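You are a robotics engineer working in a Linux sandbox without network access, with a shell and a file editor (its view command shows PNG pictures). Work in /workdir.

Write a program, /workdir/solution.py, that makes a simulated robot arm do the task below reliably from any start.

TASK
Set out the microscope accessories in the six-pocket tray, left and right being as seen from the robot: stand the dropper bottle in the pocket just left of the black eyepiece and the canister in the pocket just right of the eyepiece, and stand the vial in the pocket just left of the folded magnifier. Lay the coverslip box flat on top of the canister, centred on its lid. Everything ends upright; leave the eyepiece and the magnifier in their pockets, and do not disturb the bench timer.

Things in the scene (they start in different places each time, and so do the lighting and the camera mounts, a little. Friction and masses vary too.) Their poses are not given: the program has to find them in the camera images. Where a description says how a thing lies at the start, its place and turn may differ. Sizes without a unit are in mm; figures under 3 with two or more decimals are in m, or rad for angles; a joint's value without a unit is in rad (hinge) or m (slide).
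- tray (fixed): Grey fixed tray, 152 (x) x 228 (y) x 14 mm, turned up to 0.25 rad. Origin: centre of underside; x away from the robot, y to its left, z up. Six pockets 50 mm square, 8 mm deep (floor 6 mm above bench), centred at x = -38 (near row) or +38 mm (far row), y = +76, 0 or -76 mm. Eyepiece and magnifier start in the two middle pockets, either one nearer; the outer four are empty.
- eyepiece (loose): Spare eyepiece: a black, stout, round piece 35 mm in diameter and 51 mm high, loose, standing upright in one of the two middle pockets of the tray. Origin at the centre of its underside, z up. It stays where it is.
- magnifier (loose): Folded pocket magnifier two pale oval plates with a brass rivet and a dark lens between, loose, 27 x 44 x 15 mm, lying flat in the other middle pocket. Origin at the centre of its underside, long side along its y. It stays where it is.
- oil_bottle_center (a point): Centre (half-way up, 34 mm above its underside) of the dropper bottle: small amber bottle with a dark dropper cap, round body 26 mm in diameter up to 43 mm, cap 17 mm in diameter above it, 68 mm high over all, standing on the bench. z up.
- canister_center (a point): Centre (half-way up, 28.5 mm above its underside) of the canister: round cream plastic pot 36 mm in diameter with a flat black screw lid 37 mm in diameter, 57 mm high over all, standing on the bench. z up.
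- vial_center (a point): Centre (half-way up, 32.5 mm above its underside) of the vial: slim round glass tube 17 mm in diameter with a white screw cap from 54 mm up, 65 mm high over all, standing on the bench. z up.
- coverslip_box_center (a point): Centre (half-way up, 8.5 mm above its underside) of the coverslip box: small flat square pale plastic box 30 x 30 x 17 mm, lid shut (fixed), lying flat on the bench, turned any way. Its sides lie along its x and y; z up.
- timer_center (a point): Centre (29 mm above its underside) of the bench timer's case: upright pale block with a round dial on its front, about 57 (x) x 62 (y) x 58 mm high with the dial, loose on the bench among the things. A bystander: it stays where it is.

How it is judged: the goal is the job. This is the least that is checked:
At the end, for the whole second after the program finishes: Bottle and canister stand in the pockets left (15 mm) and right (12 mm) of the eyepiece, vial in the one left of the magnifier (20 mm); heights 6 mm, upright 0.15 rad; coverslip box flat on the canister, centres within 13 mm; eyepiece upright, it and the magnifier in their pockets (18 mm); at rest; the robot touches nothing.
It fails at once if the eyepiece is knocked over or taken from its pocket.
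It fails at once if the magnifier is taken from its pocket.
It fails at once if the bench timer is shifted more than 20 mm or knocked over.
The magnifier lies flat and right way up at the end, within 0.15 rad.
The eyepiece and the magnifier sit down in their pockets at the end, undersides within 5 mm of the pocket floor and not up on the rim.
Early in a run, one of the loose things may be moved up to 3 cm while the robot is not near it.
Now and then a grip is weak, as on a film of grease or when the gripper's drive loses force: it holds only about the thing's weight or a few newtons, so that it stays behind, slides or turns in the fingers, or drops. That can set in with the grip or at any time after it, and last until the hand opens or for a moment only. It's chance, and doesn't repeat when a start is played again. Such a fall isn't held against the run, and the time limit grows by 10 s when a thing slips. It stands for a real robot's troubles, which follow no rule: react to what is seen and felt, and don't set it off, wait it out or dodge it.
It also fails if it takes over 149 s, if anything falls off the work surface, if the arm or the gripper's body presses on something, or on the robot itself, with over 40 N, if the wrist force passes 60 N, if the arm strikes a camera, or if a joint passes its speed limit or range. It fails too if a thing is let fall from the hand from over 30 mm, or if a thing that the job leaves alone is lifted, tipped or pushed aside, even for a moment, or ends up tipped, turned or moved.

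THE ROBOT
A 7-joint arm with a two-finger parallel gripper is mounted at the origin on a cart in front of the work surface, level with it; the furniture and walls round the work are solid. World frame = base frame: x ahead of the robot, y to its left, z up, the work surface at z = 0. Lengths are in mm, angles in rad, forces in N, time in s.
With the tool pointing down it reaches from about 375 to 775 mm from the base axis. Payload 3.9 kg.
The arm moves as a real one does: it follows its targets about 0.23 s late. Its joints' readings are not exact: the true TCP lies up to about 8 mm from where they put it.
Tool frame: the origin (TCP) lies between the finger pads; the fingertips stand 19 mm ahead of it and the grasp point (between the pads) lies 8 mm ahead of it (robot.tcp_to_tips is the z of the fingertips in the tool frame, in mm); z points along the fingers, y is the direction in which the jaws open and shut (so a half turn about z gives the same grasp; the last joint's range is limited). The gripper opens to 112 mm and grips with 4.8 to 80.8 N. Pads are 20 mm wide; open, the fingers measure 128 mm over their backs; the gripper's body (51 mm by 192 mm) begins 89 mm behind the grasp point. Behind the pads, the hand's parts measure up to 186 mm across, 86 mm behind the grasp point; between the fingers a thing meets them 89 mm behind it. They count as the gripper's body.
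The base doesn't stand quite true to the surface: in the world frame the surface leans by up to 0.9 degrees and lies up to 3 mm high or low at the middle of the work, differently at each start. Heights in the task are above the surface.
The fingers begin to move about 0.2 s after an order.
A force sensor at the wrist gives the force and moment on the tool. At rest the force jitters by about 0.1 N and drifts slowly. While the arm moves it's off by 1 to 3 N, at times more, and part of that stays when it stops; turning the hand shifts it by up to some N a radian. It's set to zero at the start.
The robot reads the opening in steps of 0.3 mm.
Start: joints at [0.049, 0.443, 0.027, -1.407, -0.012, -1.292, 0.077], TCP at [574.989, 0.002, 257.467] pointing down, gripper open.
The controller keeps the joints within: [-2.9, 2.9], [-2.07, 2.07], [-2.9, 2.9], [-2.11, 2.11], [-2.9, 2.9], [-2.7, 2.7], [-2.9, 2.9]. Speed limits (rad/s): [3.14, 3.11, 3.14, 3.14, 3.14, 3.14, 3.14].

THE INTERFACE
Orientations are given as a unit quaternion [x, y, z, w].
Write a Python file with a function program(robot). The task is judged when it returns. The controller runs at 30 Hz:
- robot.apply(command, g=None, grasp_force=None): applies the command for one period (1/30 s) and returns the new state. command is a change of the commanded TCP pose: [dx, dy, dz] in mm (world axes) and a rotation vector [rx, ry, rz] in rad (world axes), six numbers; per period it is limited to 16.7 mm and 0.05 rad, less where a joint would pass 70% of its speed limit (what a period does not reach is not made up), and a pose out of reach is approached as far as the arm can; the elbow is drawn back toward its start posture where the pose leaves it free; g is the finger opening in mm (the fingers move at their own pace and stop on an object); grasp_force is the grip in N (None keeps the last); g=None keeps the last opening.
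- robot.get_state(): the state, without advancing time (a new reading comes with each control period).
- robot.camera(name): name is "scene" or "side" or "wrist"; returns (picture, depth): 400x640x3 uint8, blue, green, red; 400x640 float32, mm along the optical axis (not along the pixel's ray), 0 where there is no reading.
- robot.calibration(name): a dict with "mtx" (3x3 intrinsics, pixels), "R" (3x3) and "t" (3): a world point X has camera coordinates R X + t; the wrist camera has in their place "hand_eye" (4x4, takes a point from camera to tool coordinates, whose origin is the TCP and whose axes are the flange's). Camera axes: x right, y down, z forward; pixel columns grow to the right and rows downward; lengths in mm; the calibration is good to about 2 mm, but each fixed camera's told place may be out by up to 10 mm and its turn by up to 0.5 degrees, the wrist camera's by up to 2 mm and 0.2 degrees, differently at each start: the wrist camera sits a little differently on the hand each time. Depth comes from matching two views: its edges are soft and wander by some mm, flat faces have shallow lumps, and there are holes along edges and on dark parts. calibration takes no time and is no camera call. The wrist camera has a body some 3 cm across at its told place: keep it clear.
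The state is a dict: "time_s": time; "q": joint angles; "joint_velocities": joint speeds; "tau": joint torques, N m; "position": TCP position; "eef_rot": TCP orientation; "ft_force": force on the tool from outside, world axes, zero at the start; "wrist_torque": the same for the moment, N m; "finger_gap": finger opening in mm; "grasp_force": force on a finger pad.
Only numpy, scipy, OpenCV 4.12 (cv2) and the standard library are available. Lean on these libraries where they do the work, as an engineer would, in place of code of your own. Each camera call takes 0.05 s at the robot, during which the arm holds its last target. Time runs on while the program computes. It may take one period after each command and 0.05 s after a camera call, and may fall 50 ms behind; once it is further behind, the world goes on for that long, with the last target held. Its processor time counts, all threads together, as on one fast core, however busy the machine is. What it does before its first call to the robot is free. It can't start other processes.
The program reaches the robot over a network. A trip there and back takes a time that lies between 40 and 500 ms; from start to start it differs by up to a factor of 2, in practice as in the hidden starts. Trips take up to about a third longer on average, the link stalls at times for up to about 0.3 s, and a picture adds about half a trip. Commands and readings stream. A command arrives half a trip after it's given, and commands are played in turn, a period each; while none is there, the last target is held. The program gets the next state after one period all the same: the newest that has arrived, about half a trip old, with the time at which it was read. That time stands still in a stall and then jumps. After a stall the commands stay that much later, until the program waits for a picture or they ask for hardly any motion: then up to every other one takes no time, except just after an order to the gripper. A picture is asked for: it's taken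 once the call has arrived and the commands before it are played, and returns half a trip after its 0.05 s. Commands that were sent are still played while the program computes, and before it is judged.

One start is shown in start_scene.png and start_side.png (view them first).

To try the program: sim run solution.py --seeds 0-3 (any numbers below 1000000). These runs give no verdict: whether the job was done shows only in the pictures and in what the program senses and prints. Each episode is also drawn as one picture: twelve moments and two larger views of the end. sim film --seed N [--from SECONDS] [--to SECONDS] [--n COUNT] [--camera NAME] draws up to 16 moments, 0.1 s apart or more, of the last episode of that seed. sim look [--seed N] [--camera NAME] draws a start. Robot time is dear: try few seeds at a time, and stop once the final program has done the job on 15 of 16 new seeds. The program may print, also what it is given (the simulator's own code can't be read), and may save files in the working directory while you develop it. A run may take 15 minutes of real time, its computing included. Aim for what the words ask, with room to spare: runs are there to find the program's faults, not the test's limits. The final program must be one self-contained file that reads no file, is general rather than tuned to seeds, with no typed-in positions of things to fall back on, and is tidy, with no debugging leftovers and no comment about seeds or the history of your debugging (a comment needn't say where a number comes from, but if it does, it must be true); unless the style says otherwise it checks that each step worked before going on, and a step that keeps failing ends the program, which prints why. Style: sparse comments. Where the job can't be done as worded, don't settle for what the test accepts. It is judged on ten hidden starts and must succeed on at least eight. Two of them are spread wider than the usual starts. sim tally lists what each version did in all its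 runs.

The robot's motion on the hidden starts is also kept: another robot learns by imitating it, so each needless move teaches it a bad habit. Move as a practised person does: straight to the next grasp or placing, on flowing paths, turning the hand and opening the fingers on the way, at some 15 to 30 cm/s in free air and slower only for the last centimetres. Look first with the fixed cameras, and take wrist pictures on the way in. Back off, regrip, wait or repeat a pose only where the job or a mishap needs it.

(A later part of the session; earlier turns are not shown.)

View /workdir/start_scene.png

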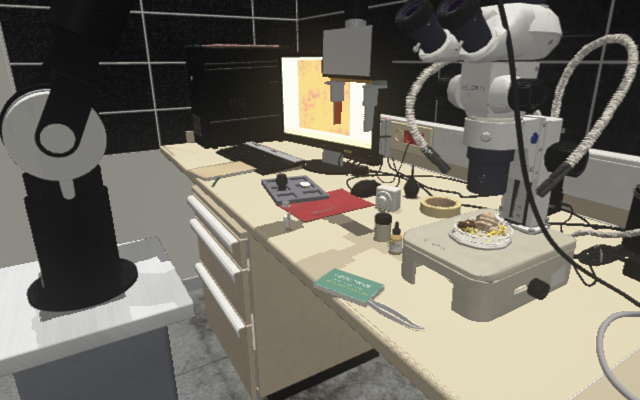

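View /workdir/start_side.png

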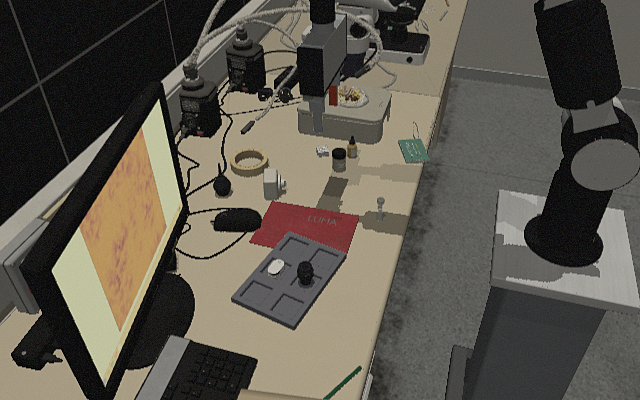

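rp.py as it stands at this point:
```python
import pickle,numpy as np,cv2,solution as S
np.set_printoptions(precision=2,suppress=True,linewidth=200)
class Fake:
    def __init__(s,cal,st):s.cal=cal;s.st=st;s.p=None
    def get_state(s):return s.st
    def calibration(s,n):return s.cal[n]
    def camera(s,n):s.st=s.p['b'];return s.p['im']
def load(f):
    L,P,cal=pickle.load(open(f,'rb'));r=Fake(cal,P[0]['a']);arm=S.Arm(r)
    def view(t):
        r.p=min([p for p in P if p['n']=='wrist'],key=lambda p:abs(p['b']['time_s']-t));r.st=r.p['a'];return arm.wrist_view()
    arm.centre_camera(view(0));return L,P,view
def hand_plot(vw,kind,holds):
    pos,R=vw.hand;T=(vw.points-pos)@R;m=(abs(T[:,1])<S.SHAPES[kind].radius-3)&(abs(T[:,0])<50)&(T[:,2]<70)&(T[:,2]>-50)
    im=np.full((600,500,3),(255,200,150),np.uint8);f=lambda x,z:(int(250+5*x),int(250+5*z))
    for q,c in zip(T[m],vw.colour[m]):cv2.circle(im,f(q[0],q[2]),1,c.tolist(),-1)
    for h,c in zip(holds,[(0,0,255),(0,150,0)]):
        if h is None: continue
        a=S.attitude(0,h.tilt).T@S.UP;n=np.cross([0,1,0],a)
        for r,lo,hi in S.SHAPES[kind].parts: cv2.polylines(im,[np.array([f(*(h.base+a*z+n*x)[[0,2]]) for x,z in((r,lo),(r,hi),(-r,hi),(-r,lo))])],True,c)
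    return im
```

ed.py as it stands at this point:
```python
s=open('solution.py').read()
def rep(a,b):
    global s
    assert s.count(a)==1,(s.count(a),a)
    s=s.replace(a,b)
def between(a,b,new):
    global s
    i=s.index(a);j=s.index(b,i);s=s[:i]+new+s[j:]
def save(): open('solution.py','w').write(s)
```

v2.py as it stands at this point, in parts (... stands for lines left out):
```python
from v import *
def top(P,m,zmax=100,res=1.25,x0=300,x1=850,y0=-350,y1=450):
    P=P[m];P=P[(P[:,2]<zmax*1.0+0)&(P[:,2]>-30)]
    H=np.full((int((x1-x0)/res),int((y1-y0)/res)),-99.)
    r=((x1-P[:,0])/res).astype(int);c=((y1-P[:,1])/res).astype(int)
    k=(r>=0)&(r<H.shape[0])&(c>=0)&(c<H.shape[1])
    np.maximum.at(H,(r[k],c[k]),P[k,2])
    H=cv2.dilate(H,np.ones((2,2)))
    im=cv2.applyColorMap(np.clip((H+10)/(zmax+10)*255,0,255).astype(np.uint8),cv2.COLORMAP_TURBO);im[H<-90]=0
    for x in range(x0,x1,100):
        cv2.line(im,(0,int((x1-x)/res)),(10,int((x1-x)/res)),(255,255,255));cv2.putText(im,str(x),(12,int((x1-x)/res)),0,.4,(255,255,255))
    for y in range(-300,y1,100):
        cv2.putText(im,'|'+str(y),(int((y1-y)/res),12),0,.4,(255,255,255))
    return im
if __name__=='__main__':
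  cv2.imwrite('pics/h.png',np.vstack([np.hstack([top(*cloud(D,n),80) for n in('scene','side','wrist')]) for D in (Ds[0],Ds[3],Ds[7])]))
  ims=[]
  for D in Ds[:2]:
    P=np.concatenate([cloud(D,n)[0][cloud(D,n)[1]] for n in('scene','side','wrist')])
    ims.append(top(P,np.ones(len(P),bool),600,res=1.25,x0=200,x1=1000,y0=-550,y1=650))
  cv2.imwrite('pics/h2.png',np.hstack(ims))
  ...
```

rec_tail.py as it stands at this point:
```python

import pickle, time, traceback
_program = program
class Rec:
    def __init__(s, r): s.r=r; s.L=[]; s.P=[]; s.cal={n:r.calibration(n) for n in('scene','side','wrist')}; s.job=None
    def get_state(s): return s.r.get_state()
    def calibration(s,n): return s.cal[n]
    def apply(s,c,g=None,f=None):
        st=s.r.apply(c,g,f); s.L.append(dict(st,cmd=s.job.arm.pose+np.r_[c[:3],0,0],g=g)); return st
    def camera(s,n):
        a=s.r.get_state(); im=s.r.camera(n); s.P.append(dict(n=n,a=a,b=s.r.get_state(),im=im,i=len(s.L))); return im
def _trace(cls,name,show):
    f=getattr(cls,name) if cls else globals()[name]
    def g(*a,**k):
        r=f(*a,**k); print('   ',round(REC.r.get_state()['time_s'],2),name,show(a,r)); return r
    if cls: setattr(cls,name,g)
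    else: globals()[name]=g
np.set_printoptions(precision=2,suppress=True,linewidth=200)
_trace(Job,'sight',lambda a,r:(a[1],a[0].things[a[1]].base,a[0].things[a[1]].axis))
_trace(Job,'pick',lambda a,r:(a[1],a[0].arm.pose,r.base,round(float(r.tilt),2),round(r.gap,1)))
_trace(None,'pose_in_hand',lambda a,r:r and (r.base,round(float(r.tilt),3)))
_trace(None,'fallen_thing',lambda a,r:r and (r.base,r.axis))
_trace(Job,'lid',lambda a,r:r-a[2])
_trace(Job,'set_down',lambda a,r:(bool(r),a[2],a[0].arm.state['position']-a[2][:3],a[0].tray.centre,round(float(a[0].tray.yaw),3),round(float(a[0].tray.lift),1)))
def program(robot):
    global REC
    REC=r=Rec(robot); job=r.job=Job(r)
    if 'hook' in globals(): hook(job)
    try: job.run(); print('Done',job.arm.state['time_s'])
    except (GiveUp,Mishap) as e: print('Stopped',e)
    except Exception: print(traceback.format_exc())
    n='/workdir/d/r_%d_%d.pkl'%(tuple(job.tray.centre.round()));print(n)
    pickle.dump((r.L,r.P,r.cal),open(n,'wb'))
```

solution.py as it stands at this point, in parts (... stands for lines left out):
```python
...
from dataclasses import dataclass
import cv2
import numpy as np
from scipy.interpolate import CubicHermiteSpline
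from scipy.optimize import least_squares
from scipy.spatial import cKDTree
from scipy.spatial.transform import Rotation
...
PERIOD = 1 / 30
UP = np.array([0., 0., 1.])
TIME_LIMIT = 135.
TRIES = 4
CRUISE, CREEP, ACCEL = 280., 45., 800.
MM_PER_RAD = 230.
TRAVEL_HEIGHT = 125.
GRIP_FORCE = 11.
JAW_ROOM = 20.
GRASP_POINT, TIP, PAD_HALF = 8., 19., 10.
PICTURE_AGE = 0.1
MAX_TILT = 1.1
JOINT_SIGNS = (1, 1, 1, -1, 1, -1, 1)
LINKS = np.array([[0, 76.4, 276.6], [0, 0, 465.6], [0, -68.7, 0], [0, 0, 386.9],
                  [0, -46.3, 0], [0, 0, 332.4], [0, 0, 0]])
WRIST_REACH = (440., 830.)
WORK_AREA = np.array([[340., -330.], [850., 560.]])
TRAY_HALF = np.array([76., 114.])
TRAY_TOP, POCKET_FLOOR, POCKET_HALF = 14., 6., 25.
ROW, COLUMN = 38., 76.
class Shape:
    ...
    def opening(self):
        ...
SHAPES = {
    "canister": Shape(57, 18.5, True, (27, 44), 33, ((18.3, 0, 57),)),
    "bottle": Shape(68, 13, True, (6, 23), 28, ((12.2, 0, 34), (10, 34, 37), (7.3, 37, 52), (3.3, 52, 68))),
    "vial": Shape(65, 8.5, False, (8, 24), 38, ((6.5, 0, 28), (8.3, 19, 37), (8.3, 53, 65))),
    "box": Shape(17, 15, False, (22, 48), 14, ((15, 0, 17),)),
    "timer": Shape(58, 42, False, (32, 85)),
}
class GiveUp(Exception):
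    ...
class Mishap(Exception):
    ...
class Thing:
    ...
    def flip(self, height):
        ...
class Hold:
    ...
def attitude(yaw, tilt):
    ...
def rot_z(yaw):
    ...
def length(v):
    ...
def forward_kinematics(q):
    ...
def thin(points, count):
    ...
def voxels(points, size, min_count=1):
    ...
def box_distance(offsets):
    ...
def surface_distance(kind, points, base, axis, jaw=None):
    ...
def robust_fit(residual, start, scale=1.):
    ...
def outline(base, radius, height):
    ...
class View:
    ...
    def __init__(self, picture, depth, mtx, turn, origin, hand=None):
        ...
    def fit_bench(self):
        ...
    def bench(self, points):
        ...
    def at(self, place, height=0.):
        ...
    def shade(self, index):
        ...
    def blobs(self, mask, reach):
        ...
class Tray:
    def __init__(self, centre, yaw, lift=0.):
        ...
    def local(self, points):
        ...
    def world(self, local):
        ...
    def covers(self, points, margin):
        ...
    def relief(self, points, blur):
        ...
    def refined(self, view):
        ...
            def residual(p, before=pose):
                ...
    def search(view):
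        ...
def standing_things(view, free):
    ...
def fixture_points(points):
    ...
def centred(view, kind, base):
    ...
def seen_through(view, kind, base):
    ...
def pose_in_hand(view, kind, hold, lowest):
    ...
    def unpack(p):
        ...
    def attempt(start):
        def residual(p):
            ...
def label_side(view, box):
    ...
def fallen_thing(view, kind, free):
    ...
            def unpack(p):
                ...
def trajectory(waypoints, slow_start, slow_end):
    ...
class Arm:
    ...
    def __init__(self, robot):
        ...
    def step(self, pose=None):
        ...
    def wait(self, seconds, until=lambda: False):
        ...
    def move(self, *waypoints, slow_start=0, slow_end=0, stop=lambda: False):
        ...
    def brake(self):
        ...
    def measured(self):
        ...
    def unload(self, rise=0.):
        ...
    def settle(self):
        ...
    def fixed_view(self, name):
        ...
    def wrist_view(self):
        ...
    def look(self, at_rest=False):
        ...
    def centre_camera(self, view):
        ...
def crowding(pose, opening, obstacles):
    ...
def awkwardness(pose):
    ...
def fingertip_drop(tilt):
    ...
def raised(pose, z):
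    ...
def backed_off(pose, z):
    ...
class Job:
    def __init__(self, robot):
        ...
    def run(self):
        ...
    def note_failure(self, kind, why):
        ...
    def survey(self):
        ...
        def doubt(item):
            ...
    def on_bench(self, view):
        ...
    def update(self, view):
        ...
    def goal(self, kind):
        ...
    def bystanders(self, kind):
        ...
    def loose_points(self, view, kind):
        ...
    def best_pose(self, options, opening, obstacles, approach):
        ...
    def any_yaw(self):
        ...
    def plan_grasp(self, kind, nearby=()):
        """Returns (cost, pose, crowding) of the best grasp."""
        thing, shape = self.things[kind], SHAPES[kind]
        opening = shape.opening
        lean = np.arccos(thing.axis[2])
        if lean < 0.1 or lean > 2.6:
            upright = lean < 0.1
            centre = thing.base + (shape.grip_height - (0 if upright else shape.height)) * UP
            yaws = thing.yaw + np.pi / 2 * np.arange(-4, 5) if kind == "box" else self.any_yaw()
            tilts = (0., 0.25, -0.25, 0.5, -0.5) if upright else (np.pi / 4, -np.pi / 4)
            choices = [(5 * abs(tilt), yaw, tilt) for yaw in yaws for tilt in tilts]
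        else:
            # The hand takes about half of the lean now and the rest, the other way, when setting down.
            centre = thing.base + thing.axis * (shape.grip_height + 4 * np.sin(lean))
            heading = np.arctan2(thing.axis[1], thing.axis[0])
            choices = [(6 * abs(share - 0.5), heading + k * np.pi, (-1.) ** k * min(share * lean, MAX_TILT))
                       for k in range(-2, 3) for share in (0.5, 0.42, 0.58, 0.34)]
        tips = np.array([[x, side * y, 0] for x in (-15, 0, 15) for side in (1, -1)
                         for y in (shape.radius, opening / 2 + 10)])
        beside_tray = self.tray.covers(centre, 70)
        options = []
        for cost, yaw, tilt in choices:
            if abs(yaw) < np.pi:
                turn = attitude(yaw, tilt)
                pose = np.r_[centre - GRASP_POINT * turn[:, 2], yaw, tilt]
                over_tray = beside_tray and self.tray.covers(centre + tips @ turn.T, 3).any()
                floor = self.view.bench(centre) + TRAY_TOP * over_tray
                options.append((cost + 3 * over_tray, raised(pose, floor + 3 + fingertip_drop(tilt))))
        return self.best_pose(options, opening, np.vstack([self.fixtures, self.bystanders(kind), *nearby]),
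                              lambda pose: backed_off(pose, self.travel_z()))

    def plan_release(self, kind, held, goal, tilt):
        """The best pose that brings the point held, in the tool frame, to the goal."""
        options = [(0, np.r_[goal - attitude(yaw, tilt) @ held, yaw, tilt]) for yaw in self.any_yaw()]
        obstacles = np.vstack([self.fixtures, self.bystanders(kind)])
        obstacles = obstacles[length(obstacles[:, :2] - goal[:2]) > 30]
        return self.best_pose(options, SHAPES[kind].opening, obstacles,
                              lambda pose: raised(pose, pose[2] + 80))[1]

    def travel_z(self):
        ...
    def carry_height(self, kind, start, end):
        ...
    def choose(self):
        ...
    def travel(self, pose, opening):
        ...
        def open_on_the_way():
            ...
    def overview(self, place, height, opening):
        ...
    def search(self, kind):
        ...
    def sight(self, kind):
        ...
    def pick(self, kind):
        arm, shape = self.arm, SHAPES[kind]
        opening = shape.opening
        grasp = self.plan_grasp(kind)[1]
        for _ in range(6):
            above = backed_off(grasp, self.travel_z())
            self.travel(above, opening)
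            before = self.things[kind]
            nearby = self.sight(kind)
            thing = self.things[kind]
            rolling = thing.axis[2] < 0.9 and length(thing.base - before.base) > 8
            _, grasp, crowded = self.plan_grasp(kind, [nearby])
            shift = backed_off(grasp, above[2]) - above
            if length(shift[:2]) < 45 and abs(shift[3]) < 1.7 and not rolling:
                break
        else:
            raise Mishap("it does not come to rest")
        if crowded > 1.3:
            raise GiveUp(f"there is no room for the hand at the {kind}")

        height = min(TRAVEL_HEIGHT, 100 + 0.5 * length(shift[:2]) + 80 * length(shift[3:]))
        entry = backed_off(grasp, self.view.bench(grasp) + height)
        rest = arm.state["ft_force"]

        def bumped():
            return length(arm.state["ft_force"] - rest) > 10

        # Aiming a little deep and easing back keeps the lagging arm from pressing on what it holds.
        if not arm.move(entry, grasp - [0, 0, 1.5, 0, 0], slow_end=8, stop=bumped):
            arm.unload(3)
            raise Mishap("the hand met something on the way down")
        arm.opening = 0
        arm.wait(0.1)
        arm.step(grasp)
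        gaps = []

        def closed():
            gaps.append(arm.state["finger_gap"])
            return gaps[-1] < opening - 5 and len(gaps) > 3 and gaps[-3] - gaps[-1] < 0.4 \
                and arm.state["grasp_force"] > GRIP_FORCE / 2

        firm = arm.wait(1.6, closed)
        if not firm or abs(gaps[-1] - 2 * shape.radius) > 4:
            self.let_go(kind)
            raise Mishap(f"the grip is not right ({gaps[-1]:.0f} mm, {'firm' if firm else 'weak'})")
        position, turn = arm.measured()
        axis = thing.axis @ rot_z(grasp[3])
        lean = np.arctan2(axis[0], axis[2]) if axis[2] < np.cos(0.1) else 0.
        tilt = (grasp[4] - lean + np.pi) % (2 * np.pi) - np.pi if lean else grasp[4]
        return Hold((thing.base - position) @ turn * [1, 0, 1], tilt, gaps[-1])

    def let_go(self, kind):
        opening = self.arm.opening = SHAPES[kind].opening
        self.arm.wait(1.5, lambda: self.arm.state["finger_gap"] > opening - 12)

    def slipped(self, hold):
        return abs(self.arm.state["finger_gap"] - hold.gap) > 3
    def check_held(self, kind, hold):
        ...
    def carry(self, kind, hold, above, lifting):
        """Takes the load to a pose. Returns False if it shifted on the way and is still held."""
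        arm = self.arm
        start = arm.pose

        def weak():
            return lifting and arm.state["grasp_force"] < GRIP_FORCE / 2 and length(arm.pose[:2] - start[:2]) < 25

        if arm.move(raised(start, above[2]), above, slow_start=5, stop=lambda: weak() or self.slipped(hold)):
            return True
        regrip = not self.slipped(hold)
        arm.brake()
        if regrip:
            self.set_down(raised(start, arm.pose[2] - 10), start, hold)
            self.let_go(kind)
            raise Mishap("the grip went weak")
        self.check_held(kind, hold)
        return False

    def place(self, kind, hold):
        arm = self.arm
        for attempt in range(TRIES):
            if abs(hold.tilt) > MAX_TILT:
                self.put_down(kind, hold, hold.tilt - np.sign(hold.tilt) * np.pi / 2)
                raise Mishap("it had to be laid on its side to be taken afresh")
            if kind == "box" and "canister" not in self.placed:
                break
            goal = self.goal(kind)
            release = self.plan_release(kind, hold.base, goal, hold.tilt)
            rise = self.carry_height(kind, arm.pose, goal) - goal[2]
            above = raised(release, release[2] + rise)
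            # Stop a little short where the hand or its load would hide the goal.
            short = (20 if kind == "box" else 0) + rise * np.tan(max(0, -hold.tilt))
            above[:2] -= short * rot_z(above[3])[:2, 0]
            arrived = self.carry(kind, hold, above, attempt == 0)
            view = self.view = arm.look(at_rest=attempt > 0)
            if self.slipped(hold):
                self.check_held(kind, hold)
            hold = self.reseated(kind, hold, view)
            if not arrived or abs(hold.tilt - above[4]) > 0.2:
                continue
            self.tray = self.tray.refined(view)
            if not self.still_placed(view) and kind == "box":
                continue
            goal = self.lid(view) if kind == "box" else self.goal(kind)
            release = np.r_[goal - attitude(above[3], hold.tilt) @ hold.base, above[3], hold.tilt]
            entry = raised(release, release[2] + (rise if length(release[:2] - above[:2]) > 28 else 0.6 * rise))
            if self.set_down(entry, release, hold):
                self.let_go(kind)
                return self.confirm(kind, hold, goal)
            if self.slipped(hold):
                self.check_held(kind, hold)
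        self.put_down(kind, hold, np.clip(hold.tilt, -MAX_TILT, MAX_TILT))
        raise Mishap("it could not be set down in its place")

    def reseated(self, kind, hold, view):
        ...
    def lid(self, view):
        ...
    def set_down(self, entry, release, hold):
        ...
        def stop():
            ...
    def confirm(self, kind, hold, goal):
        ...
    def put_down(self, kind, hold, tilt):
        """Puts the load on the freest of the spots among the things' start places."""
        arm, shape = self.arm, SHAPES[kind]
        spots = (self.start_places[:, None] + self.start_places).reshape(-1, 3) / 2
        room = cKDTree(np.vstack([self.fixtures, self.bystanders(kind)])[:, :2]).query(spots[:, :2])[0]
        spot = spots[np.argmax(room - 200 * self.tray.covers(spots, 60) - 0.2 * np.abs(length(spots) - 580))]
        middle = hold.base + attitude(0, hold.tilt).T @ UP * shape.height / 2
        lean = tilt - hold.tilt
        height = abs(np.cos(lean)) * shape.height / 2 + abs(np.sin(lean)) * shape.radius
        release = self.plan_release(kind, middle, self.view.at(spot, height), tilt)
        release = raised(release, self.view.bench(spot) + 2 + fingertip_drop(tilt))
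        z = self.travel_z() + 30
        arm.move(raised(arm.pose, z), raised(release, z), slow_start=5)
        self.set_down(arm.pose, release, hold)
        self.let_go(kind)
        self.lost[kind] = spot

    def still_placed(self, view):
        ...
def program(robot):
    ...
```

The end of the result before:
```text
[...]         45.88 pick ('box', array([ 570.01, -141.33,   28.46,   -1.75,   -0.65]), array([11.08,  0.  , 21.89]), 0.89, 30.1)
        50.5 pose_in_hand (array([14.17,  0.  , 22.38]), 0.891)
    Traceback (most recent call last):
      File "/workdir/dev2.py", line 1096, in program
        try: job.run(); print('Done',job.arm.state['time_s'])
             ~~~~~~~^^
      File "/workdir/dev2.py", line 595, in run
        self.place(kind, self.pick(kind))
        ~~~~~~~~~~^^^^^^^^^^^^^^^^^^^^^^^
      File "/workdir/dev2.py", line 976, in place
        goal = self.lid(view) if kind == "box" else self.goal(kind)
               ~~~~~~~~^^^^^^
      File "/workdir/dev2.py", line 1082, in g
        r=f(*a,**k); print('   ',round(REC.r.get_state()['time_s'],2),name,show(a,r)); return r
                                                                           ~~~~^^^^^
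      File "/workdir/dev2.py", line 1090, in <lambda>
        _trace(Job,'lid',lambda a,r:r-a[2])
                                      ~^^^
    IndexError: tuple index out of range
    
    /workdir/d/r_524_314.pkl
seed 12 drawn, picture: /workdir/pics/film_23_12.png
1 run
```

```bash
cd /workdir; wc -l solution.py; grep -n '^ *def \|^class' solution.py | awk '{print $2,$3}' | cut -d'(' -f1 | sort | uniq -d; sed -i 's/lambda a,r:r-a\[2\]/lambda a,r:r-a[0].goal("box")/' rec_tail.py; python3 - <<'E'
from rp import *
for f,a,b in(('d/r_552_213.pkl',3.3,5.9),('d/r_552_213.pkl',8.6,11),('d/r_555_172.pkl',11.8,13.7),('d/r_484_296.pkl',10.3,12)):
    L,P,view=load(f)
    print([(round(l['time_s'],2),round(l['finger_gap'],1),round(l['grasp_force'],1),round(float(l['position'][2]))) for l in L[::2] if a<l['time_s']<b],'\n')
ims=[]
for f in('d/r_555_172.pkl','d/r_552_213.pkl','d/r_582_346.pkl'):
    L,P,view=load(f);ims.append(np.vstack([P[-2]['im'][0][:300],P[-1]['im'][0][:300]]));print(L[-1]['cmd'])
cv2.imwrite('pics/h.png',np.hstack(ims))
E
```

View /workdir/pics/h.png

```text
1067 solution.py
def __init__
def residual
def search
def unpack
[(3.34, 21.4, 0.0, 53), (3.41, 16.5, 11.0, 53), (3.48, 16.5, 11.0, 53), (3.53, 16.5, 11.0, 53), (3.6, 16.8, 2.5, 53), (3.67, 16.8, 1.0, 53), (3.73, 16.8, 0.9, 53), (3.81, 16.8, 0.9, 53), (3.87, 16.8, 0.9, 53), (3.94, 16.8, 0.9, 53), (4.0, 16.8, 0.9, 54), (4.08, 16.8, 0.9, 54), (4.14, 16.8, 0.9, 54), (4.21, 16.8, 0.9, 54), (4.27, 16.8, 0.9, 54), (4.33, 16.8, 0.9, 54), (4.41, 16.8, 0.9, 54), (4.47, 16.8, 0.9, 54), (4.53, 16.8, 0.9, 54), (4.61, 16.8, 0.9, 54), (4.67, 16.8, 0.9, 54), (4.73, 16.8, 0.9, 54), (4.8, 16.8, 0.9, 54), (4.8, 16.8, 0.9, 54), (4.8, 16.8, 0.9, 54), (4.8, 16.8, 0.9, 54), (5.07, 16.8, 0.9, 52), (5.13, 16.8, 0.9, 51), (5.2, 16.8, 0.9, 51), (5.28, 16.8, 0.9, 51), (5.34, 16.8, 0.9, 51), (5.4, 16.8, 0.9, 51), (5.47, 16.8, 0.9, 50), (5.53, 16.8, 0.9, 50), (5.54, 16.8, 0.9, 50), (5.54, 16.8, 0.9, 50), (5.74, 17.3, 0.0, 50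), (5.8, 22.0, 0.0, 50), (5.88, 30.4, 0.0, 50)] 

[(8.63, 21.4, 0.0, 51), (8.69, 16.8, 11.0, 51), (8.77, 16.8, 11.0, 51), (8.82, 16.8, 11.0, 51), (8.89, 16.8, 4.2, 51), (8.96, 16.8, 3.0, 51), (9.03, 16.8, 2.9, 51), (9.09, 16.8, 2.9, 51), (9.16, 16.8, 2.9, 51), (9.22, 16.8, 2.9, 51), (9.29, 16.8, 2.9, 51), (9.36, 16.8, 2.9, 52), (9.43, 16.8, 2.9, 52), (9.49, 16.8, 2.9, 52), (9.56, 16.8, 2.9, 52), (9.63, 16.8, 2.9, 52), (9.69, 16.8, 2.9, 52), (9.77, 16.8, 2.9, 52), (9.82, 16.8, 2.9, 52), (9.89, 16.8, 2.9, 52), (9.96, 16.8, 2.9, 52), (10.03, 16.8, 2.9, 52), (10.1, 16.8, 2.9, 52), (10.16, 16.8, 2.9, 52), (10.23, 16.8, 2.9, 51), (10.3, 16.8, 2.9, 51), (10.36, 16.8, 2.9, 50), (10.43, 16.8, 2.9, 50), (10.5, 16.8, 2.9, 49), (10.56, 16.8, 2.9, 49), (10.63, 16.8, 2.9, 49), (10.69, 16.8, 2.9, 48), (10.76, 16.8, 2.9, 48), (10.82, 16.8, 2.9, 48), (10.89, 16.8, 2.9, 48), (10.96, 20.3, 0.0, 48)] 

[(11.87, 29.5, 0.0, 40), (11.93, 25.7, 11.0, 40), (12.0, 25.7, 11.0, 40), (12.07, 25.7, 11.0, 40), (12.12, 25.7, 3.5, 39), (12.12, 25.7, 3.5, 39), (12.27, 26.0, 1.9, 39), (12.33, 26.0, 1.9, 39), (12.4, 25.7, 1.9, 40), (12.47, 25.5, 11.0, 42), (12.53, 25.5, 11.0, 45), (12.6, 25.5, 11.0, 46), (12.67, 25.5, 11.0, 47), (12.73, 25.5, 11.0, 46), (12.8, 25.5, 11.0, 46), (12.87, 25.5, 11.0, 46), (12.93, 25.5, 11.0, 45), (13.0, 25.5, 11.0, 44), (13.07, 25.5, 11.0, 42), (13.14, 25.5, 11.0, 42), (13.2, 25.5, 11.0, 41), (13.27, 25.5, 11.0, 41), (13.33, 25.5, 11.0, 41), (13.4, 25.5, 11.0, 41), (13.47, 25.5, 11.0, 41), (13.53, 25.5, 11.0, 41), (13.6, 28.2, 0.0, 41), (13.67, 35.2, 0.0, 40)] 

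[(10.31, 37.4, 0.0, 26), (10.38, 29.5, 0.0, 26), (10.44, 25.7, 11.0, 26), (10.51, 25.7, 11.0, 26), (10.58, 25.7, 11.0, 26), (10.64, 25.7, 3.4, 26), (10.71, 26.0, 1.7, 26), (10.78, 26.0, 1.6, 26), (10.84, 26.0, 1.6, 27), (10.91, 25.7, 11.1, 28), (10.97, 25.7, 11.0, 30), (11.02, 25.7, 11.0, 31), (11.02, 25.7, 11.0, 31), (11.02, 25.7, 11.0, 31), (11.24, 25.7, 11.0, 31), (11.31, 25.7, 11.0, 30), (11.38, 25.7, 11.0, 29), (11.44, 25.7, 11.0, 28), (11.51, 25.7, 11.0, 28), (11.57, 25.7, 11.0, 28), (11.64, 25.7, 11.0, 27), (11.71, 25.7, 11.0, 27), (11.78, 25.7, 11.0, 27), (11.84, 25.7, 11.0, 27), (11.91, 25.7, 11.0, 28), (11.97, 25.7, 11.0, 28)] 

[548.03  91.57 129.82   1.37   0.53]
[547.57 301.5  130.8    1.69   0.91]
[552.61 -61.69 122.37   1.75  -0.53]
```

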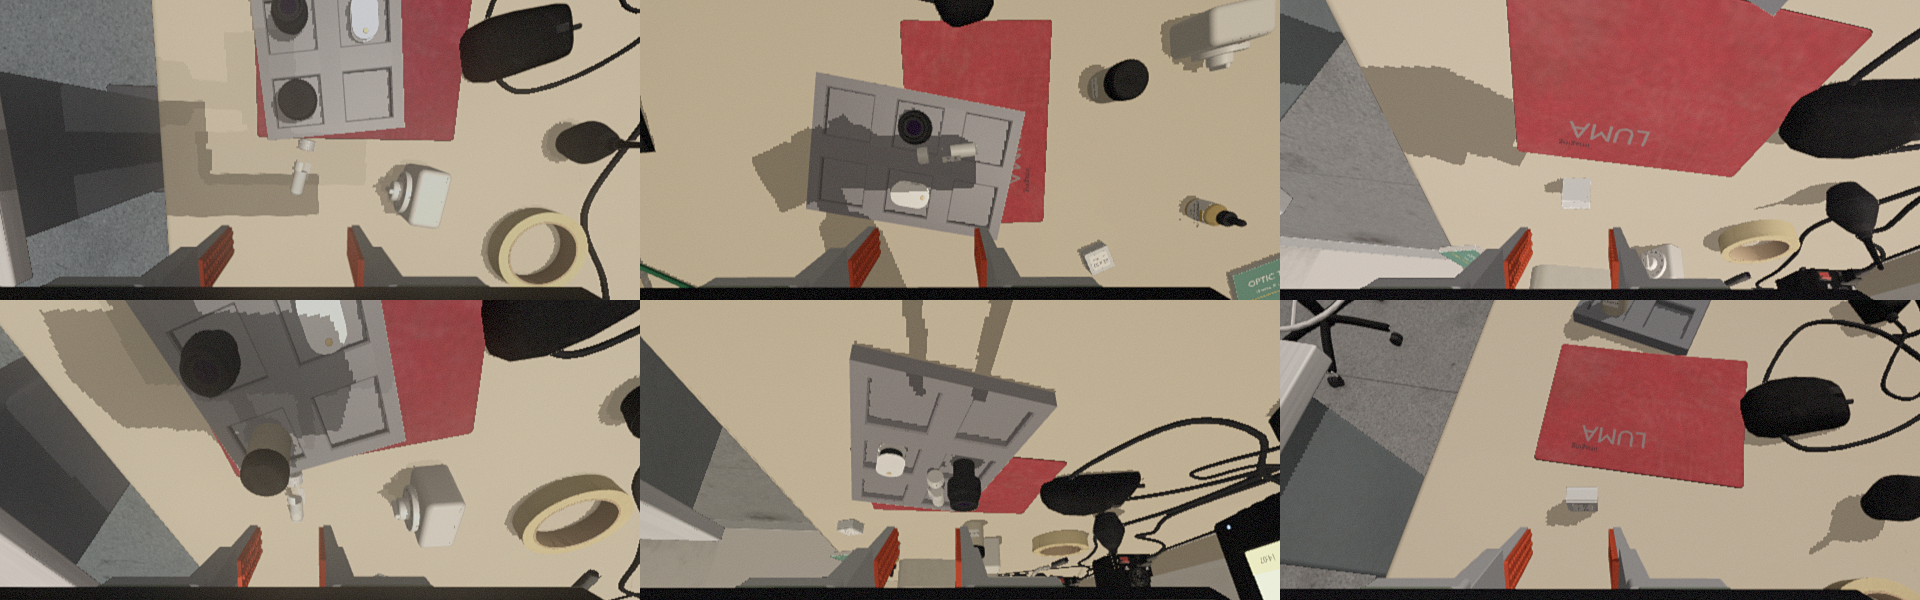

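```bash
cd /workdir; python3 - <<'E'
from ed import *
rep("TRIES = 4","TRIES = 6")
between("        if lean < 0.1 or lean > 2.6:","        tips = np.array",'''        if lean < 0.1 or lean > 2.6:
            upright = lean < 0.1
            centre = thing.base + (shape.grip_height - (0 if upright else shape.height)) * UP
            yaws = thing.yaw + np.pi / 2 * np.arange(-4, 5) if kind == "box" else self.any_yaw()
            tilts = (0., 0.25, -0.25, 0.5, -0.5) if upright else (np.pi / 4, -np.pi / 4)
            choices = [(5 * abs(tilt), centre, yaw, tilt) for yaw in yaws for tilt in tilts]
        else:
            # The hand takes about half of the lean now and the rest, the other way, when setting down.
            # Where that does not fit, it comes from straight above to move the thing into the open.
            along = shape.grip_height + 4 * np.sin(lean)
            ways = [(6 * abs(share - 0.5), along, min(share * lean, MAX_TILT)) for share in (0.5, 0.42, 0.58, 0.34)]
            ways += [(4 + 5 * abs(share - 0.5), share * shape.height, 0.) for share in (0.5, 0.3, 0.7)]
            heading = np.arctan2(thing.axis[1], thing.axis[0])
            choices = [(cost, thing.base + along * thing.axis, heading + k * np.pi, (-1.) ** k * tilt)
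                       for cost, along, tilt in ways for k in range(-2, 3)]
''')
rep("self.tray.covers(centre, 70)","self.tray.covers(thing.base, 110)")
rep("for cost, yaw, tilt in choices:","for cost, centre, yaw, tilt in choices:")
rep('''    def plan_release(self, kind, held, goal, tilt):
        """The best pose that brings the point held, in the tool frame, to the goal."""
        options = [(0, np.r_''','''    def plan_release(self, kind, held, goal, tilt, yaw_cost=lambda yaw: 0):
        """The best pose that brings the point held, in the tool frame, to the goal."""
        options = [(yaw_cost(yaw), np.r_''')
rep("yaw, tilt]) for yaw in self.any_yaw()]\n        obstacles","yaw, tilt])\n                   for yaw in self.any_yaw()]\n        obstacles")
rep("""        room = cKDTree(np.vstack([self.fixtures, self.bystanders(kind)])[:, :2]).query(spots[:, :2])[0]
""","""        obstacles = np.vstack([self.fixtures, self.bystanders(kind)])
        room = cKDTree(obstacles[:, :2]).query(spots[:, :2])[0]
""")
rep("""        release = self.plan_release(kind, middle, self.view.at(spot, height), tilt)
""","""        centre = self.view.at(spot, height)

        def next_grasp_cost(yaw):
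            grasp = np.r_[centre, yaw, lean / 2]
            return sum(awkwardness(pose) + 8 * crowding(pose, shape.opening, obstacles)
                       for pose in (grasp, backed_off(grasp, self.travel_z())))

        release = self.plan_release(kind, middle, centre, tilt, next_grasp_cost)
""")
between("        arm.step(grasp)\n","        position, turn = arm.measured()\n        axis = thing.axis",'''        arm.step(grasp)
        gap = self.close(kind)
''')
rep("[1, 0, 1], tilt, gaps[-1])","[1, 0, 1], tilt, gap)")
rep("    def let_go(",'''    def close(self, kind):
        """Closes the fingers on the thing and returns the gap."""
        arm, shape = self.arm, SHAPES[kind]
        arm.opening = 0
        readings = {}

        def closed():
            readings[arm.state["time_s"]] = arm.state["finger_gap"]
            gaps = list(readings.values())[-3:]
            return max(gaps) < shape.opening - 8 and np.ptp(gaps) < 0.4 and arm.state["grasp_force"] > 0.5

        arm.wait(1.4, closed)
        gap = arm.state["finger_gap"]
        if abs(gap - 2 * shape.radius) > 4:
            self.let_go(kind)
            raise Mishap(f"the fingers closed to {gap:.0f} mm")
        return gap

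    def let_go(''')
rep("""        self.arm.wait(1.5, lambda: self.arm.state["finger_gap"] > opening - 12)""","""        self.arm.wait(1.5, lambda: self.arm.state["finger_gap"] > opening - 12)""")
between("        if arm.move(raised(start, above[2]), above, slow_start=5","    def place(self",'''        while not arm.move(raised(start, above[2]), above, slow_start=5, stop=lambda: weak() or self.slipped(hold)):
            arm.brake()
            if self.slipped(hold):
                self.check_held(kind, hold)
                return False
            self.regrip(kind, hold, start)
        return True

    def regrip(self, kind, hold, grasp):
        """Puts the thing back from the start of the lift and grips it anew."""
        arm = self.arm
        lowered = arm.move(raised(grasp, arm.pose[2] - 10), grasp, slow_end=5, stop=lambda: self.slipped(hold))
        arm.wait(0.2)
        self.let_go(kind)
        seen = lowered and pose_in_hand(arm.wrist_view(), kind, hold, 4)
        if not seen or length(seen.base - hold.base) > 5 or abs(seen.tilt - hold.tilt) > 0.15:
            raise Mishap("the grip went weak and it shifted")
        self.note_failure(kind, "the grip went weak")
        hold.gap = self.close(kind)
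        arm.wait(0.1)

''')
rep("""        hold.gap = self.close(kind)
        arm.wait(0.1)
""","""        hold.gap = self.close(kind)
""")
save()
E
sed -n 560,1100p solution.py
```

```text
    """How far the lowest corner of the fingertips is below the TCP."""
    return TIP * np.cos(tilt) + PAD_HALF * abs(np.sin(tilt))


def raised(pose, z):
    return np.r_[pose[:2], max(z, pose[2]), pose[3:]]


def backed_off(pose, z):
    """The pose drawn back along the fingers up to the height z."""
    ahead = attitude(*pose[3:])[:, 2]
    return np.r_[pose[:3] + ahead * (max(z - pose[2], 40) / ahead[2]), pose[3:]]


# ---------------------------------------------------------------- the job

class Job:
    def __init__(self, robot):
        self.arm = Arm(robot)
        self.things = {}
        self.placed = set()
        self.lost = {}         # where things that are to be searched for were last known
        self.box_tumbled = False
        self.failures = dict.fromkeys(SHAPES, 0)
        self.view = self.tray = self.fixtures = self.eyepiece_row = self.start_places = None

    def run(self):
        self.survey()
        while True:
            while len(self.placed) < 4:
                kind = self.choose()
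                try:
                    if kind in self.lost or kind not in self.things:
                        self.search(kind)
                    if kind not in self.placed:
                        self.place(kind, self.pick(kind))
                except Mishap as mishap:
                    self.note_failure(kind, mishap)
            if self.still_placed(self.overview(self.tray.centre, 190, self.arm.opening)):
                return

    def note_failure(self, kind, why):
        print(f"{self.arm.state['time_s']:.1f} s, {kind}: {why}")
        self.failures[kind] += 1
        if self.failures[kind] > TRIES:
            raise GiveUp(f"the {kind} failed {self.failures[kind]} times, last because {why}")
        if self.arm.state["time_s"] > TIME_LIMIT:
            raise GiveUp("no time is left for another try")

    # What is where

    def survey(self):
        scene, side = self.arm.fixed_view("scene"), self.arm.fixed_view("side")
        wrist = self.view = self.arm.wrist_view()
        self.arm.centre_camera(wrist)
        tray = Tray.search(side) or Tray.search(wrist)
        if not tray:
            raise GiveUp("the tray is not to be seen")
        self.tray = tray.refined(wrist)
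        tall = np.vstack([frame.local(view.points[(view.height > 30) & (view.height < 62)])
                          for frame, view in ((tray, side), (self.tray, wrist))])
        votes = {row: np.sum(length(tall - [row, 0]) < 28) for row in (-ROW, ROW)}
        self.eyepiece_row = max(votes, key=votes.get)
        if votes[self.eyepiece_row] < 20:
            raise GiveUp("the eyepiece is not to be seen")

        high = np.vstack([view.points[(view.height > 72) & (view.height < 480)] for view in (scene, side, wrist)])
        own_hand = (np.abs(high[:, 1] - self.arm.pose[1]) < 170) & (high[:, 2] > 95)
        self.fixtures = fixture_points(high[~own_hand])

        self.update(wrist)
        rough = self.on_bench(scene) + self.on_bench(side)

        def doubt(item):
            misfit, kind, thing = item
            return misfit - sum(k == kind and length(t.base - thing.base) < 30 for _, k, t in rough)

        for _, kind, thing in sorted(rough, key=doubt):
            if kind not in self.things and all(length(thing.base - t.base) > 35 for t in self.things.values()):
                thing.base = wrist.at(thing.base)
                self.things[kind] = thing
        self.start_places = np.array([thing.base for thing in self.things.values()])

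    def on_bench(self, view):
        free = view.height > 9
        free[free] = ~self.tray.covers(view.points[free], 5 if view.hand else 20)
        return [item for item in standing_things(view, free) if length(item[2].base[:2]) < 800]

    def update(self, view):
        """Takes the places of the things that stand on the bench from a wrist view."""
        seen = {}
        for _, kind, thing in self.on_bench(view):
            old = self.things.get(kind)
            if kind in seen or kind in self.placed:
                continue
            if old and old.sure and (not thing.sure or length(thing.base - old.base) > 55):
                continue
            if kind == "timer" and old and len(thing.points) < 0.6 * len(old.points):
                continue
            seen[kind] = thing
        self.things.update(seen)
        return seen

    def goal(self, kind):
        """Where the underside of the thing belongs, by the latest view."""
        row = -self.eyepiece_row if kind == "vial" else self.eyepiece_row
        column = COLUMN if kind in ("bottle", "vial") else -COLUMN
        stack = SHAPES["canister"].height if kind == "box" else 0
        return self.view.at(self.tray.world([row, column]), POCKET_FLOOR + self.tray.lift + stack)

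    def bystanders(self, kind):
        """Points on the tops of all the other things."""
        eyepiece, magnifier = (self.view.at(self.tray.world([side * self.eyepiece_row, 0]), POCKET_FLOOR)
                               for side in (1, -1))
        points = [outline(eyepiece, 19, 51), outline(magnifier, 22, 15)]
        for other, thing in self.things.items():
            if other == "timer" or (other != kind and thing.axis[2] < 0.9):
                points.append(thing.points)
            elif other != kind:
                shape = SHAPES[other]
                points.append(outline(thing.base, shape.radius * (1.4 if other == "box" else 1), shape.height))
        return np.vstack(points)

    def loose_points(self, view, kind):
        """Mask of what stands out from the bench and the tray and is none of the other things."""
        mask = view.height > 6
        points = view.points[mask]
        free = ~self.tray.covers(points, 4) | (view.height[mask] > TRAY_TOP + 3)
        local = self.tray.local(points)
        free &= (length(local - [self.eyepiece_row, 0]) > 25) | (view.height[mask] > 63)
        free &= (np.abs(local + [self.eyepiece_row, 0]).max(axis=1) > 25) | (view.height[mask] > 24)
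        for other, thing in self.things.items():
            if other != kind and other not in self.lost:
                shape = SHAPES[other]
                radius = shape.radius * (1.4 if other == "box" else 1) + 4
                free &= (length(points[:, :2] - thing.base[:2]) > radius) \
                    | (points[:, 2] > thing.base[2] + shape.height + 5)
        mask[mask] = free
        return mask

    # Planning

    def best_pose(self, options, opening, obstacles, approach):
        """The cheapest of the (cost, pose) options, counting hand turn, reach and crowding."""
        here = self.arm.pose
        ranked = sorted(((cost + 0.5 * abs(pose[3] - here[3]), pose) for cost, pose in options), key=lambda o: o[0])
        obstacles = obstacles[length(obstacles[:, :2] - ranked[0][1][:2]) < 350]
        best = (np.inf, None, 0.)
        for cost, pose in ranked:
            if cost >= best[0]:
                break
            above = approach(pose)
            start = raised(here, above[2])
            probes = [pose, above, (pose + above) / 2, raised(pose, above[2]),
                      *np.linspace(above, start, 5)[1:-1]]
            cost += max(map(awkwardness, probes))
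            worst = 0.
            for probe in probes:
                if cost + 8 * worst < best[0]:
                    worst = max(worst, crowding(probe, opening, obstacles))
            if cost + 8 * worst < best[0]:
                best = (cost + 8 * worst, pose, worst)
        return best

    def any_yaw(self):
        return self.arm.pose[3] + np.pi / 12 * np.arange(-12, 13)

    def plan_grasp(self, kind, nearby=()):
        """Returns (cost, pose, crowding) of the best grasp."""
        thing, shape = self.things[kind], SHAPES[kind]
        opening = shape.opening
        lean = np.arccos(thing.axis[2])
        if lean < 0.1 or lean > 2.6:
            upright = lean < 0.1
            centre = thing.base + (shape.grip_height - (0 if upright else shape.height)) * UP
            yaws = thing.yaw + np.pi / 2 * np.arange(-4, 5) if kind == "box" else self.any_yaw()
            tilts = (0., 0.25, -0.25, 0.5, -0.5) if upright else (np.pi / 4, -np.pi / 4)
            choices = [(5 * abs(tilt), centre, yaw, tilt) for yaw in yaws for tilt in tilts]
        else:
            # The hand takes about half of the lean now and the rest, the other way, when setting down.
            # Where that does not fit, it comes from straight above to move the thing into the open.
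            along = shape.grip_height + 4 * np.sin(lean)
            ways = [(6 * abs(share - 0.5), along, min(share * lean, MAX_TILT)) for share in (0.5, 0.42, 0.58, 0.34)]
            ways += [(4 + 5 * abs(share - 0.5), share * shape.height, 0.) for share in (0.5, 0.3, 0.7)]
            heading = np.arctan2(thing.axis[1], thing.axis[0])
            choices = [(cost, thing.base + along * thing.axis, heading + k * np.pi, (-1.) ** k * tilt)
                       for cost, along, tilt in ways for k in range(-2, 3)]
        tips = np.array([[x, side * y, 0] for x in (-15, 0, 15) for side in (1, -1)
                         for y in (shape.radius, opening / 2 + 10)])
        beside_tray = self.tray.covers(thing.base, 110)
        options = []
        for cost, centre, yaw, tilt in choices:
            if abs(yaw) < np.pi:
                turn = attitude(yaw, tilt)
                pose = np.r_[centre - GRASP_POINT * turn[:, 2], yaw, tilt]
                over_tray = beside_tray and self.tray.covers(centre + tips @ turn.T, 3).any()
                floor = self.view.bench(centre) + TRAY_TOP * over_tray
                options.append((cost + 3 * over_tray, raised(pose, floor + 3 + fingertip_drop(tilt))))
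        return self.best_pose(options, opening, np.vstack([self.fixtures, self.bystanders(kind), *nearby]),
                              lambda pose: backed_off(pose, self.travel_z()))

    def plan_release(self, kind, held, goal, tilt, yaw_cost=lambda yaw: 0):
        """The best pose that brings the point held, in the tool frame, to the goal."""
        options = [(yaw_cost(yaw), np.r_[goal - attitude(yaw, tilt) @ held, yaw, tilt])
                   for yaw in self.any_yaw()]
        obstacles = np.vstack([self.fixtures, self.bystanders(kind)])
        obstacles = obstacles[length(obstacles[:, :2] - goal[:2]) > 30]
        return self.best_pose(options, SHAPES[kind].opening, obstacles,
                              lambda pose: raised(pose, pose[2] + 80))[1]

    def travel_z(self):
        return self.view.bench(self.arm.pose) + TRAVEL_HEIGHT

    def carry_height(self, kind, start, end):
        """Height for the underside that clears all on the way, even if the thing slides in the fingers."""
        points = self.bystanders(kind)
        way = end[:2] - start[:2]
        share = np.clip((points[:, :2] - start[:2]) @ way / max(way @ way, 1), 0, 1)
        near = length(points[:, :2] - start[:2] - share[:, None] * way) < SHAPES[kind].radius + 35
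        return np.max(points[near, 2], initial=self.view.bench(end) + 25) + 45

    def choose(self):
        waiting = [kind for kind in ("canister", "bottle", "vial") if kind not in self.placed] or ["box"]
        for kind in waiting:
            if self.failures[kind]:
                return kind
        known = [kind for kind in waiting if kind in self.things]
        sure = [kind for kind in known if self.things[kind].sure]
        return min(sure or known, default=waiting[0],
                   key=lambda kind: self.plan_grasp(kind)[0] + (kind == "canister") * 0.3)

    # Acting

    def travel(self, pose, opening):
        """Takes the empty hand to a pose, first up out of the things if it is among them."""
        arm = self.arm
        start = raised(arm.pose, max(self.travel_z(), min(pose[2], arm.pose[2] + 80)))
        clear = start[2] - 15

        def open_on_the_way():
            if arm.pose[2] > clear or arm.pose[2] > pose[2] - 15:
                arm.opening = opening

        arm.move(start, pose, slow_start=5 if start[2] > arm.pose[2] else 0, stop=open_on_the_way)

    def overview(self, place, height, opening):
        """A wide wrist view of the surroundings of a place."""
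        yaw = np.clip(self.arm.pose[3], -1.6, 1.6)
        spot = place[:2] - 35 * np.array([np.cos(yaw), np.sin(yaw)])
        spot *= np.clip(length(spot), 420, 700) / length(spot)
        pose = np.r_[self.view.at(spot, height), yaw, 0.]
        while crowding(pose, opening, self.fixtures) > 0.1 and abs(pose[1]) > 15:
            pose[1] -= 15 * np.sign(pose[1])
        self.travel(pose, opening)
        self.view = self.arm.look()
        self.tray = self.tray.refined(self.view)
        return self.view

    def search(self, kind):
        """Looks for a thing whose place is not known, in widening steps."""
        others = [thing.base for other, thing in self.things.items() if other not in self.placed]
        last = self.lost.get(kind, np.mean(others or [self.arm.pose[:3]], axis=0))
        self.things.pop(kind, None)
        for shift, height in (((0, 0), 190), ((-70, 0), 280), ((0, 170), 280), ((80, 0), 280), ((0, -170), 280)):
            view = self.overview(last[:2] + shift, height, 100)
            if kind not in self.update(view):
                thing = fallen_thing(view, kind, self.loose_points(view, kind))
                if not thing:
                    continue
                self.things[kind] = thing
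            thing = self.things[kind]
            self.box_tumbled |= kind == "box" and kind in self.lost
            self.lost.pop(kind, None)
            if kind != "box" and thing.axis[2] > 0.99 and length(thing.base - self.goal(kind)) < 6:
                self.placed.add(kind)
            return
        raise GiveUp(f"the {kind} is nowhere to be seen")

    def sight(self, kind):
        """Measures the thing from above, and returns the points of whatever is near it."""
        view = self.view = self.arm.look(at_rest=self.failures[kind] > 0)
        old, shape = self.things[kind], SHAPES[kind]
        thing = self.update(view).get(kind)
        if thing and kind != "box":
            base = centred(view, kind, thing.base)
            if base is not None:
                thing.base = view.at(base)
        near = (view.height > 9) & (view.height < 95)
        near[near] = length(view.points[near, :2] - (thing or old).base[:2]) < 130
        if not (thing and thing.sure):
            thing = fallen_thing(view, kind, self.loose_points(view, kind) & near)
        if not thing:
            self.lost[kind] = old.base
            raise Mishap("it is not where it was last seen")
        if kind == "box":
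            side = label_side(view, thing) if self.box_tumbled else thing.axis @ old.axis
            self.box_tumbled = False
            if side < -0.5:
                thing.flip(shape.height)
        self.things[kind] = thing
        near[near] = (view.height[near] > TRAY_TOP + 3) | ~self.tray.covers(view.points[near], 5)
        points = voxels(view.points[near][::2], 5, 3) - thing.base
        along = np.clip(points @ thing.axis, 0, shape.height)
        own = length(points - along[:, None] * thing.axis) < shape.radius * (1.42 if kind == "box" else 1) + 7
        return points[~own] + thing.base

    def pick(self, kind):
        arm, shape = self.arm, SHAPES[kind]
        opening = shape.opening
        grasp = self.plan_grasp(kind)[1]
        for _ in range(6):
            above = backed_off(grasp, self.travel_z())
            self.travel(above, opening)
            before = self.things[kind]
            nearby = self.sight(kind)
            thing = self.things[kind]
            rolling = thing.axis[2] < 0.9 and length(thing.base - before.base) > 8
            _, grasp, crowded = self.plan_grasp(kind, [nearby])
            shift = backed_off(grasp, above[2]) - above
            if length(shift[:2]) < 45 and abs(shift[3]) < 1.7 and not rolling:
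                break
        else:
            raise Mishap("it does not come to rest")
        if crowded > 1.3:
            raise GiveUp(f"there is no room for the hand at the {kind}")

        height = min(TRAVEL_HEIGHT, 100 + 0.5 * length(shift[:2]) + 80 * length(shift[3:]))
        entry = backed_off(grasp, self.view.bench(grasp) + height)
        rest = arm.state["ft_force"]

        def bumped():
            return length(arm.state["ft_force"] - rest) > 10

        # Aiming a little deep and easing back keeps the lagging arm from pressing on what it holds.
        if not arm.move(entry, grasp - [0, 0, 1.5, 0, 0], slow_end=8, stop=bumped):
            arm.unload(3)
            raise Mishap("the hand met something on the way down")
        arm.opening = 0
        arm.wait(0.1)
        arm.step(grasp)
        gap = self.close(kind)
        position, turn = arm.measured()
        axis = thing.axis @ rot_z(grasp[3])
        lean = np.arctan2(axis[0], axis[2]) if axis[2] < np.cos(0.1) else 0.
        tilt = (grasp[4] - lean + np.pi) % (2 * np.pi) - np.pi if lean else grasp[4]
        return Hold((thing.base - position) @ turn * [1, 0, 1], tilt, gap)

    def close(self, kind):
        """Closes the fingers on the thing and returns the gap."""
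        arm, shape = self.arm, SHAPES[kind]
        arm.opening = 0
        readings = {}

        def closed():
            readings[arm.state["time_s"]] = arm.state["finger_gap"]
            gaps = list(readings.values())[-3:]
            return max(gaps) < shape.opening - 8 and np.ptp(gaps) < 0.4 and arm.state["grasp_force"] > 0.5

        arm.wait(1.4, closed)
        gap = arm.state["finger_gap"]
        if abs(gap - 2 * shape.radius) > 4:
            self.let_go(kind)
            raise Mishap(f"the fingers closed to {gap:.0f} mm")
        return gap

    def let_go(self, kind):
        opening = self.arm.opening = SHAPES[kind].opening
        self.arm.wait(1.5, lambda: self.arm.state["finger_gap"] > opening - 12)

    def slipped(self, hold):
        return abs(self.arm.state["finger_gap"] - hold.gap) > 3

    def check_held(self, kind, hold):
        """After the gap has changed: raises if the thing is gone, and else notes the new gap."""
        arm = self.arm
        place = arm.state["position"]
        arm.wait(0.5, lambda: arm.state["finger_gap"] < 4)
        if arm.state["finger_gap"] < 4:
            self.box_tumbled |= kind == "box"
            if length(place[:2] - self.things[kind].base[:2]) > 40:
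                self.lost[kind] = place
            raise Mishap("it slipped out of the fingers")
        hold.gap = arm.state["finger_gap"]

    def carry(self, kind, hold, above, lifting):
        """Takes the load to a pose. Returns False if it shifted on the way and is still held."""
        arm = self.arm
        start = arm.pose

        def weak():
            return lifting and arm.state["grasp_force"] < GRIP_FORCE / 2 and length(arm.pose[:2] - start[:2]) < 25

        while not arm.move(raised(start, above[2]), above, slow_start=5, stop=lambda: weak() or self.slipped(hold)):
            arm.brake()
            if self.slipped(hold):
                self.check_held(kind, hold)
                return False
            self.regrip(kind, hold, start)
        return True

    def regrip(self, kind, hold, grasp):
        """Puts the thing back from the start of the lift and grips it anew."""
        arm = self.arm
        lowered = arm.move(raised(grasp, arm.pose[2] - 10), grasp, slow_end=5, stop=lambda: self.slipped(hold))
        arm.wait(0.2)
        self.let_go(kind)
        seen = lowered and pose_in_hand(arm.wrist_view(), kind, hold, 4)
        if not seen or length(seen.base - hold.base) > 5 or abs(seen.tilt - hold.tilt) > 0.15:
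            raise Mishap("the grip went weak and it shifted")
        self.note_failure(kind, "the grip went weak")
        hold.gap = self.close(kind)

    def place(self, kind, hold):
        arm = self.arm
        for attempt in range(TRIES):
            if abs(hold.tilt) > MAX_TILT:
                self.put_down(kind, hold, hold.tilt - np.sign(hold.tilt) * np.pi / 2)
                raise Mishap("it had to be laid on its side to be taken afresh")
            if kind == "box" and "canister" not in self.placed:
                break
            goal = self.goal(kind)
            release = self.plan_release(kind, hold.base, goal, hold.tilt)
            rise = self.carry_height(kind, arm.pose, goal) - goal[2]
            above = raised(release, release[2] + rise)
            # Stop a little short where the hand or its load would hide the goal.
            short = (20 if kind == "box" else 0) + rise * np.tan(max(0, -hold.tilt))
            above[:2] -= short * rot_z(above[3])[:2, 0]
            arrived = self.carry(kind, hold, above, attempt == 0)
            view = self.view = arm.look(at_rest=attempt > 0)
            if self.slipped(hold):
                self.check_held(kind, hold)
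            hold = self.reseated(kind, hold, view)
            if not arrived or abs(hold.tilt - above[4]) > 0.2:
                continue
            self.tray = self.tray.refined(view)
            if not self.still_placed(view) and kind == "box":
                continue
            goal = self.lid(view) if kind == "box" else self.goal(kind)
            release = np.r_[goal - attitude(above[3], hold.tilt) @ hold.base, above[3], hold.tilt]
            entry = raised(release, release[2] + (rise if length(release[:2] - above[:2]) > 28 else 0.6 * rise))
            if self.set_down(entry, release, hold):
                self.let_go(kind)
                return self.confirm(kind, hold, goal)
            if self.slipped(hold):
                self.check_held(kind, hold)
        self.put_down(kind, hold, np.clip(hold.tilt, -MAX_TILT, MAX_TILT))
        raise Mishap("it could not be set down in its place")

    def reseated(self, kind, hold, view):
        """The hold as the picture shows it, if the thing has slid or turned in the fingers."""
        position, turn = view.hand
        underside = position + turn @ hold.base
        seen = pose_in_hand(view, kind, hold, max(TRAY_TOP + 4, underside[2] - view.bench(underside) - 40))
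        if not seen:
            return hold
        if abs(seen.tilt - hold.tilt) < 0.07:
            return Hold(seen.base, hold.tilt, hold.gap) if length(seen.base - hold.base) > 2 else hold
        print(f"{self.arm.state['time_s']:.1f} s, {kind}: it has turned in the fingers")
        return seen

    def lid(self, view):
        """The middle of the canister's lid."""
        base = centred(view, "canister", self.goal("canister"))
        return self.goal("box") if base is None else base + SHAPES["canister"].height * UP

    def set_down(self, entry, release, hold):
        """Lowers the load until it is borne. Returns False if it stopped in the wrong place."""
        arm = self.arm
        forces = []

        def stop():
            forces.append(arm.state["ft_force"][2])
            touched = forces[-1] - np.median(forces[-25:]) > (6 if arm.pose[2] > release[2] + 1 else 3)
            return touched or self.slipped(hold)

        if arm.move(entry, raised(release, release[2] + 0.3), slow_end=10, stop=stop):
            for n in range(40):
                arm.step(arm.pose - [0, 0, 0.08 if n < 30 else 0.16, 0, 0])
                if stop():
                    break
        arm.unload()
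        error = arm.state["position"] - release[:3]
        return error[2] < 4 and length(error[:2]) < 5

    def confirm(self, kind, hold, goal):
        """Checks that the thing stands where it was let go."""
        view = self.arm.wrist_view()
        position, turn = view.hand
        seen = pose_in_hand(view, kind, hold, max(TRAY_TOP + 4, goal[2] - view.bench(goal) + 4))
        if not seen or abs(seen.tilt - self.arm.pose[4]) > 0.15 or length(position + turn @ seen.base - goal) > 8:
            self.lost[kind] = goal
            raise Mishap("it does not stand right in its place")
        self.things[kind] = Thing(goal, UP, sure=True)
        self.placed.add(kind)

    def put_down(self, kind, hold, tilt):
        """Puts the load on the freest of the spots among the things' start places."""
        arm, shape = self.arm, SHAPES[kind]
        spots = (self.start_places[:, None] + self.start_places).reshape(-1, 3) / 2
        obstacles = np.vstack([self.fixtures, self.bystanders(kind)])
        room = cKDTree(obstacles[:, :2]).query(spots[:, :2])[0]
        spot = spots[np.argmax(room - 200 * self.tray.covers(spots, 60) - 0.2 * np.abs(length(spots) - 580))]
        middle = hold.base + attitude(0, hold.tilt).T @ UP * shape.height / 2
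        lean = tilt - hold.tilt
        height = abs(np.cos(lean)) * shape.height / 2 + abs(np.sin(lean)) * shape.radius
        centre = self.view.at(spot, height)

        def next_grasp_cost(yaw):
            grasp = np.r_[centre, yaw, lean / 2]
            return sum(awkwardness(pose) + 8 * crowding(pose, shape.opening, obstacles)
                       for pose in (grasp, backed_off(grasp, self.travel_z())))

        release = self.plan_release(kind, middle, centre, tilt, next_grasp_cost)
        release = raised(release, self.view.bench(spot) + 2 + fingertip_drop(tilt))
        z = self.travel_z() + 30
        arm.move(raised(arm.pose, z), raised(release, z), slow_start=5)
        self.set_down(arm.pose, release, hold)
        self.let_go(kind)
        self.lost[kind] = spot

    def still_placed(self, view):
        """Takes whatever has left its place off the list of things done. True if nothing has."""
        gone = [kind for kind in sorted(self.placed) if seen_through(view, kind, self.goal(kind))]
        for kind in gone:
            self.placed.remove(kind)
            self.lost[kind] = self.goal(kind)
            self.note_failure(kind, "it is no longer in its place")
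        return not gone


def program(robot):
    job = Job(robot)
    try:
        job.run()
        print(f"Done after {job.arm.state['time_s']:.1f} s.")
    except (GiveUp, Mishap) as reason:
        print(f"Stopped: {reason}.")
```

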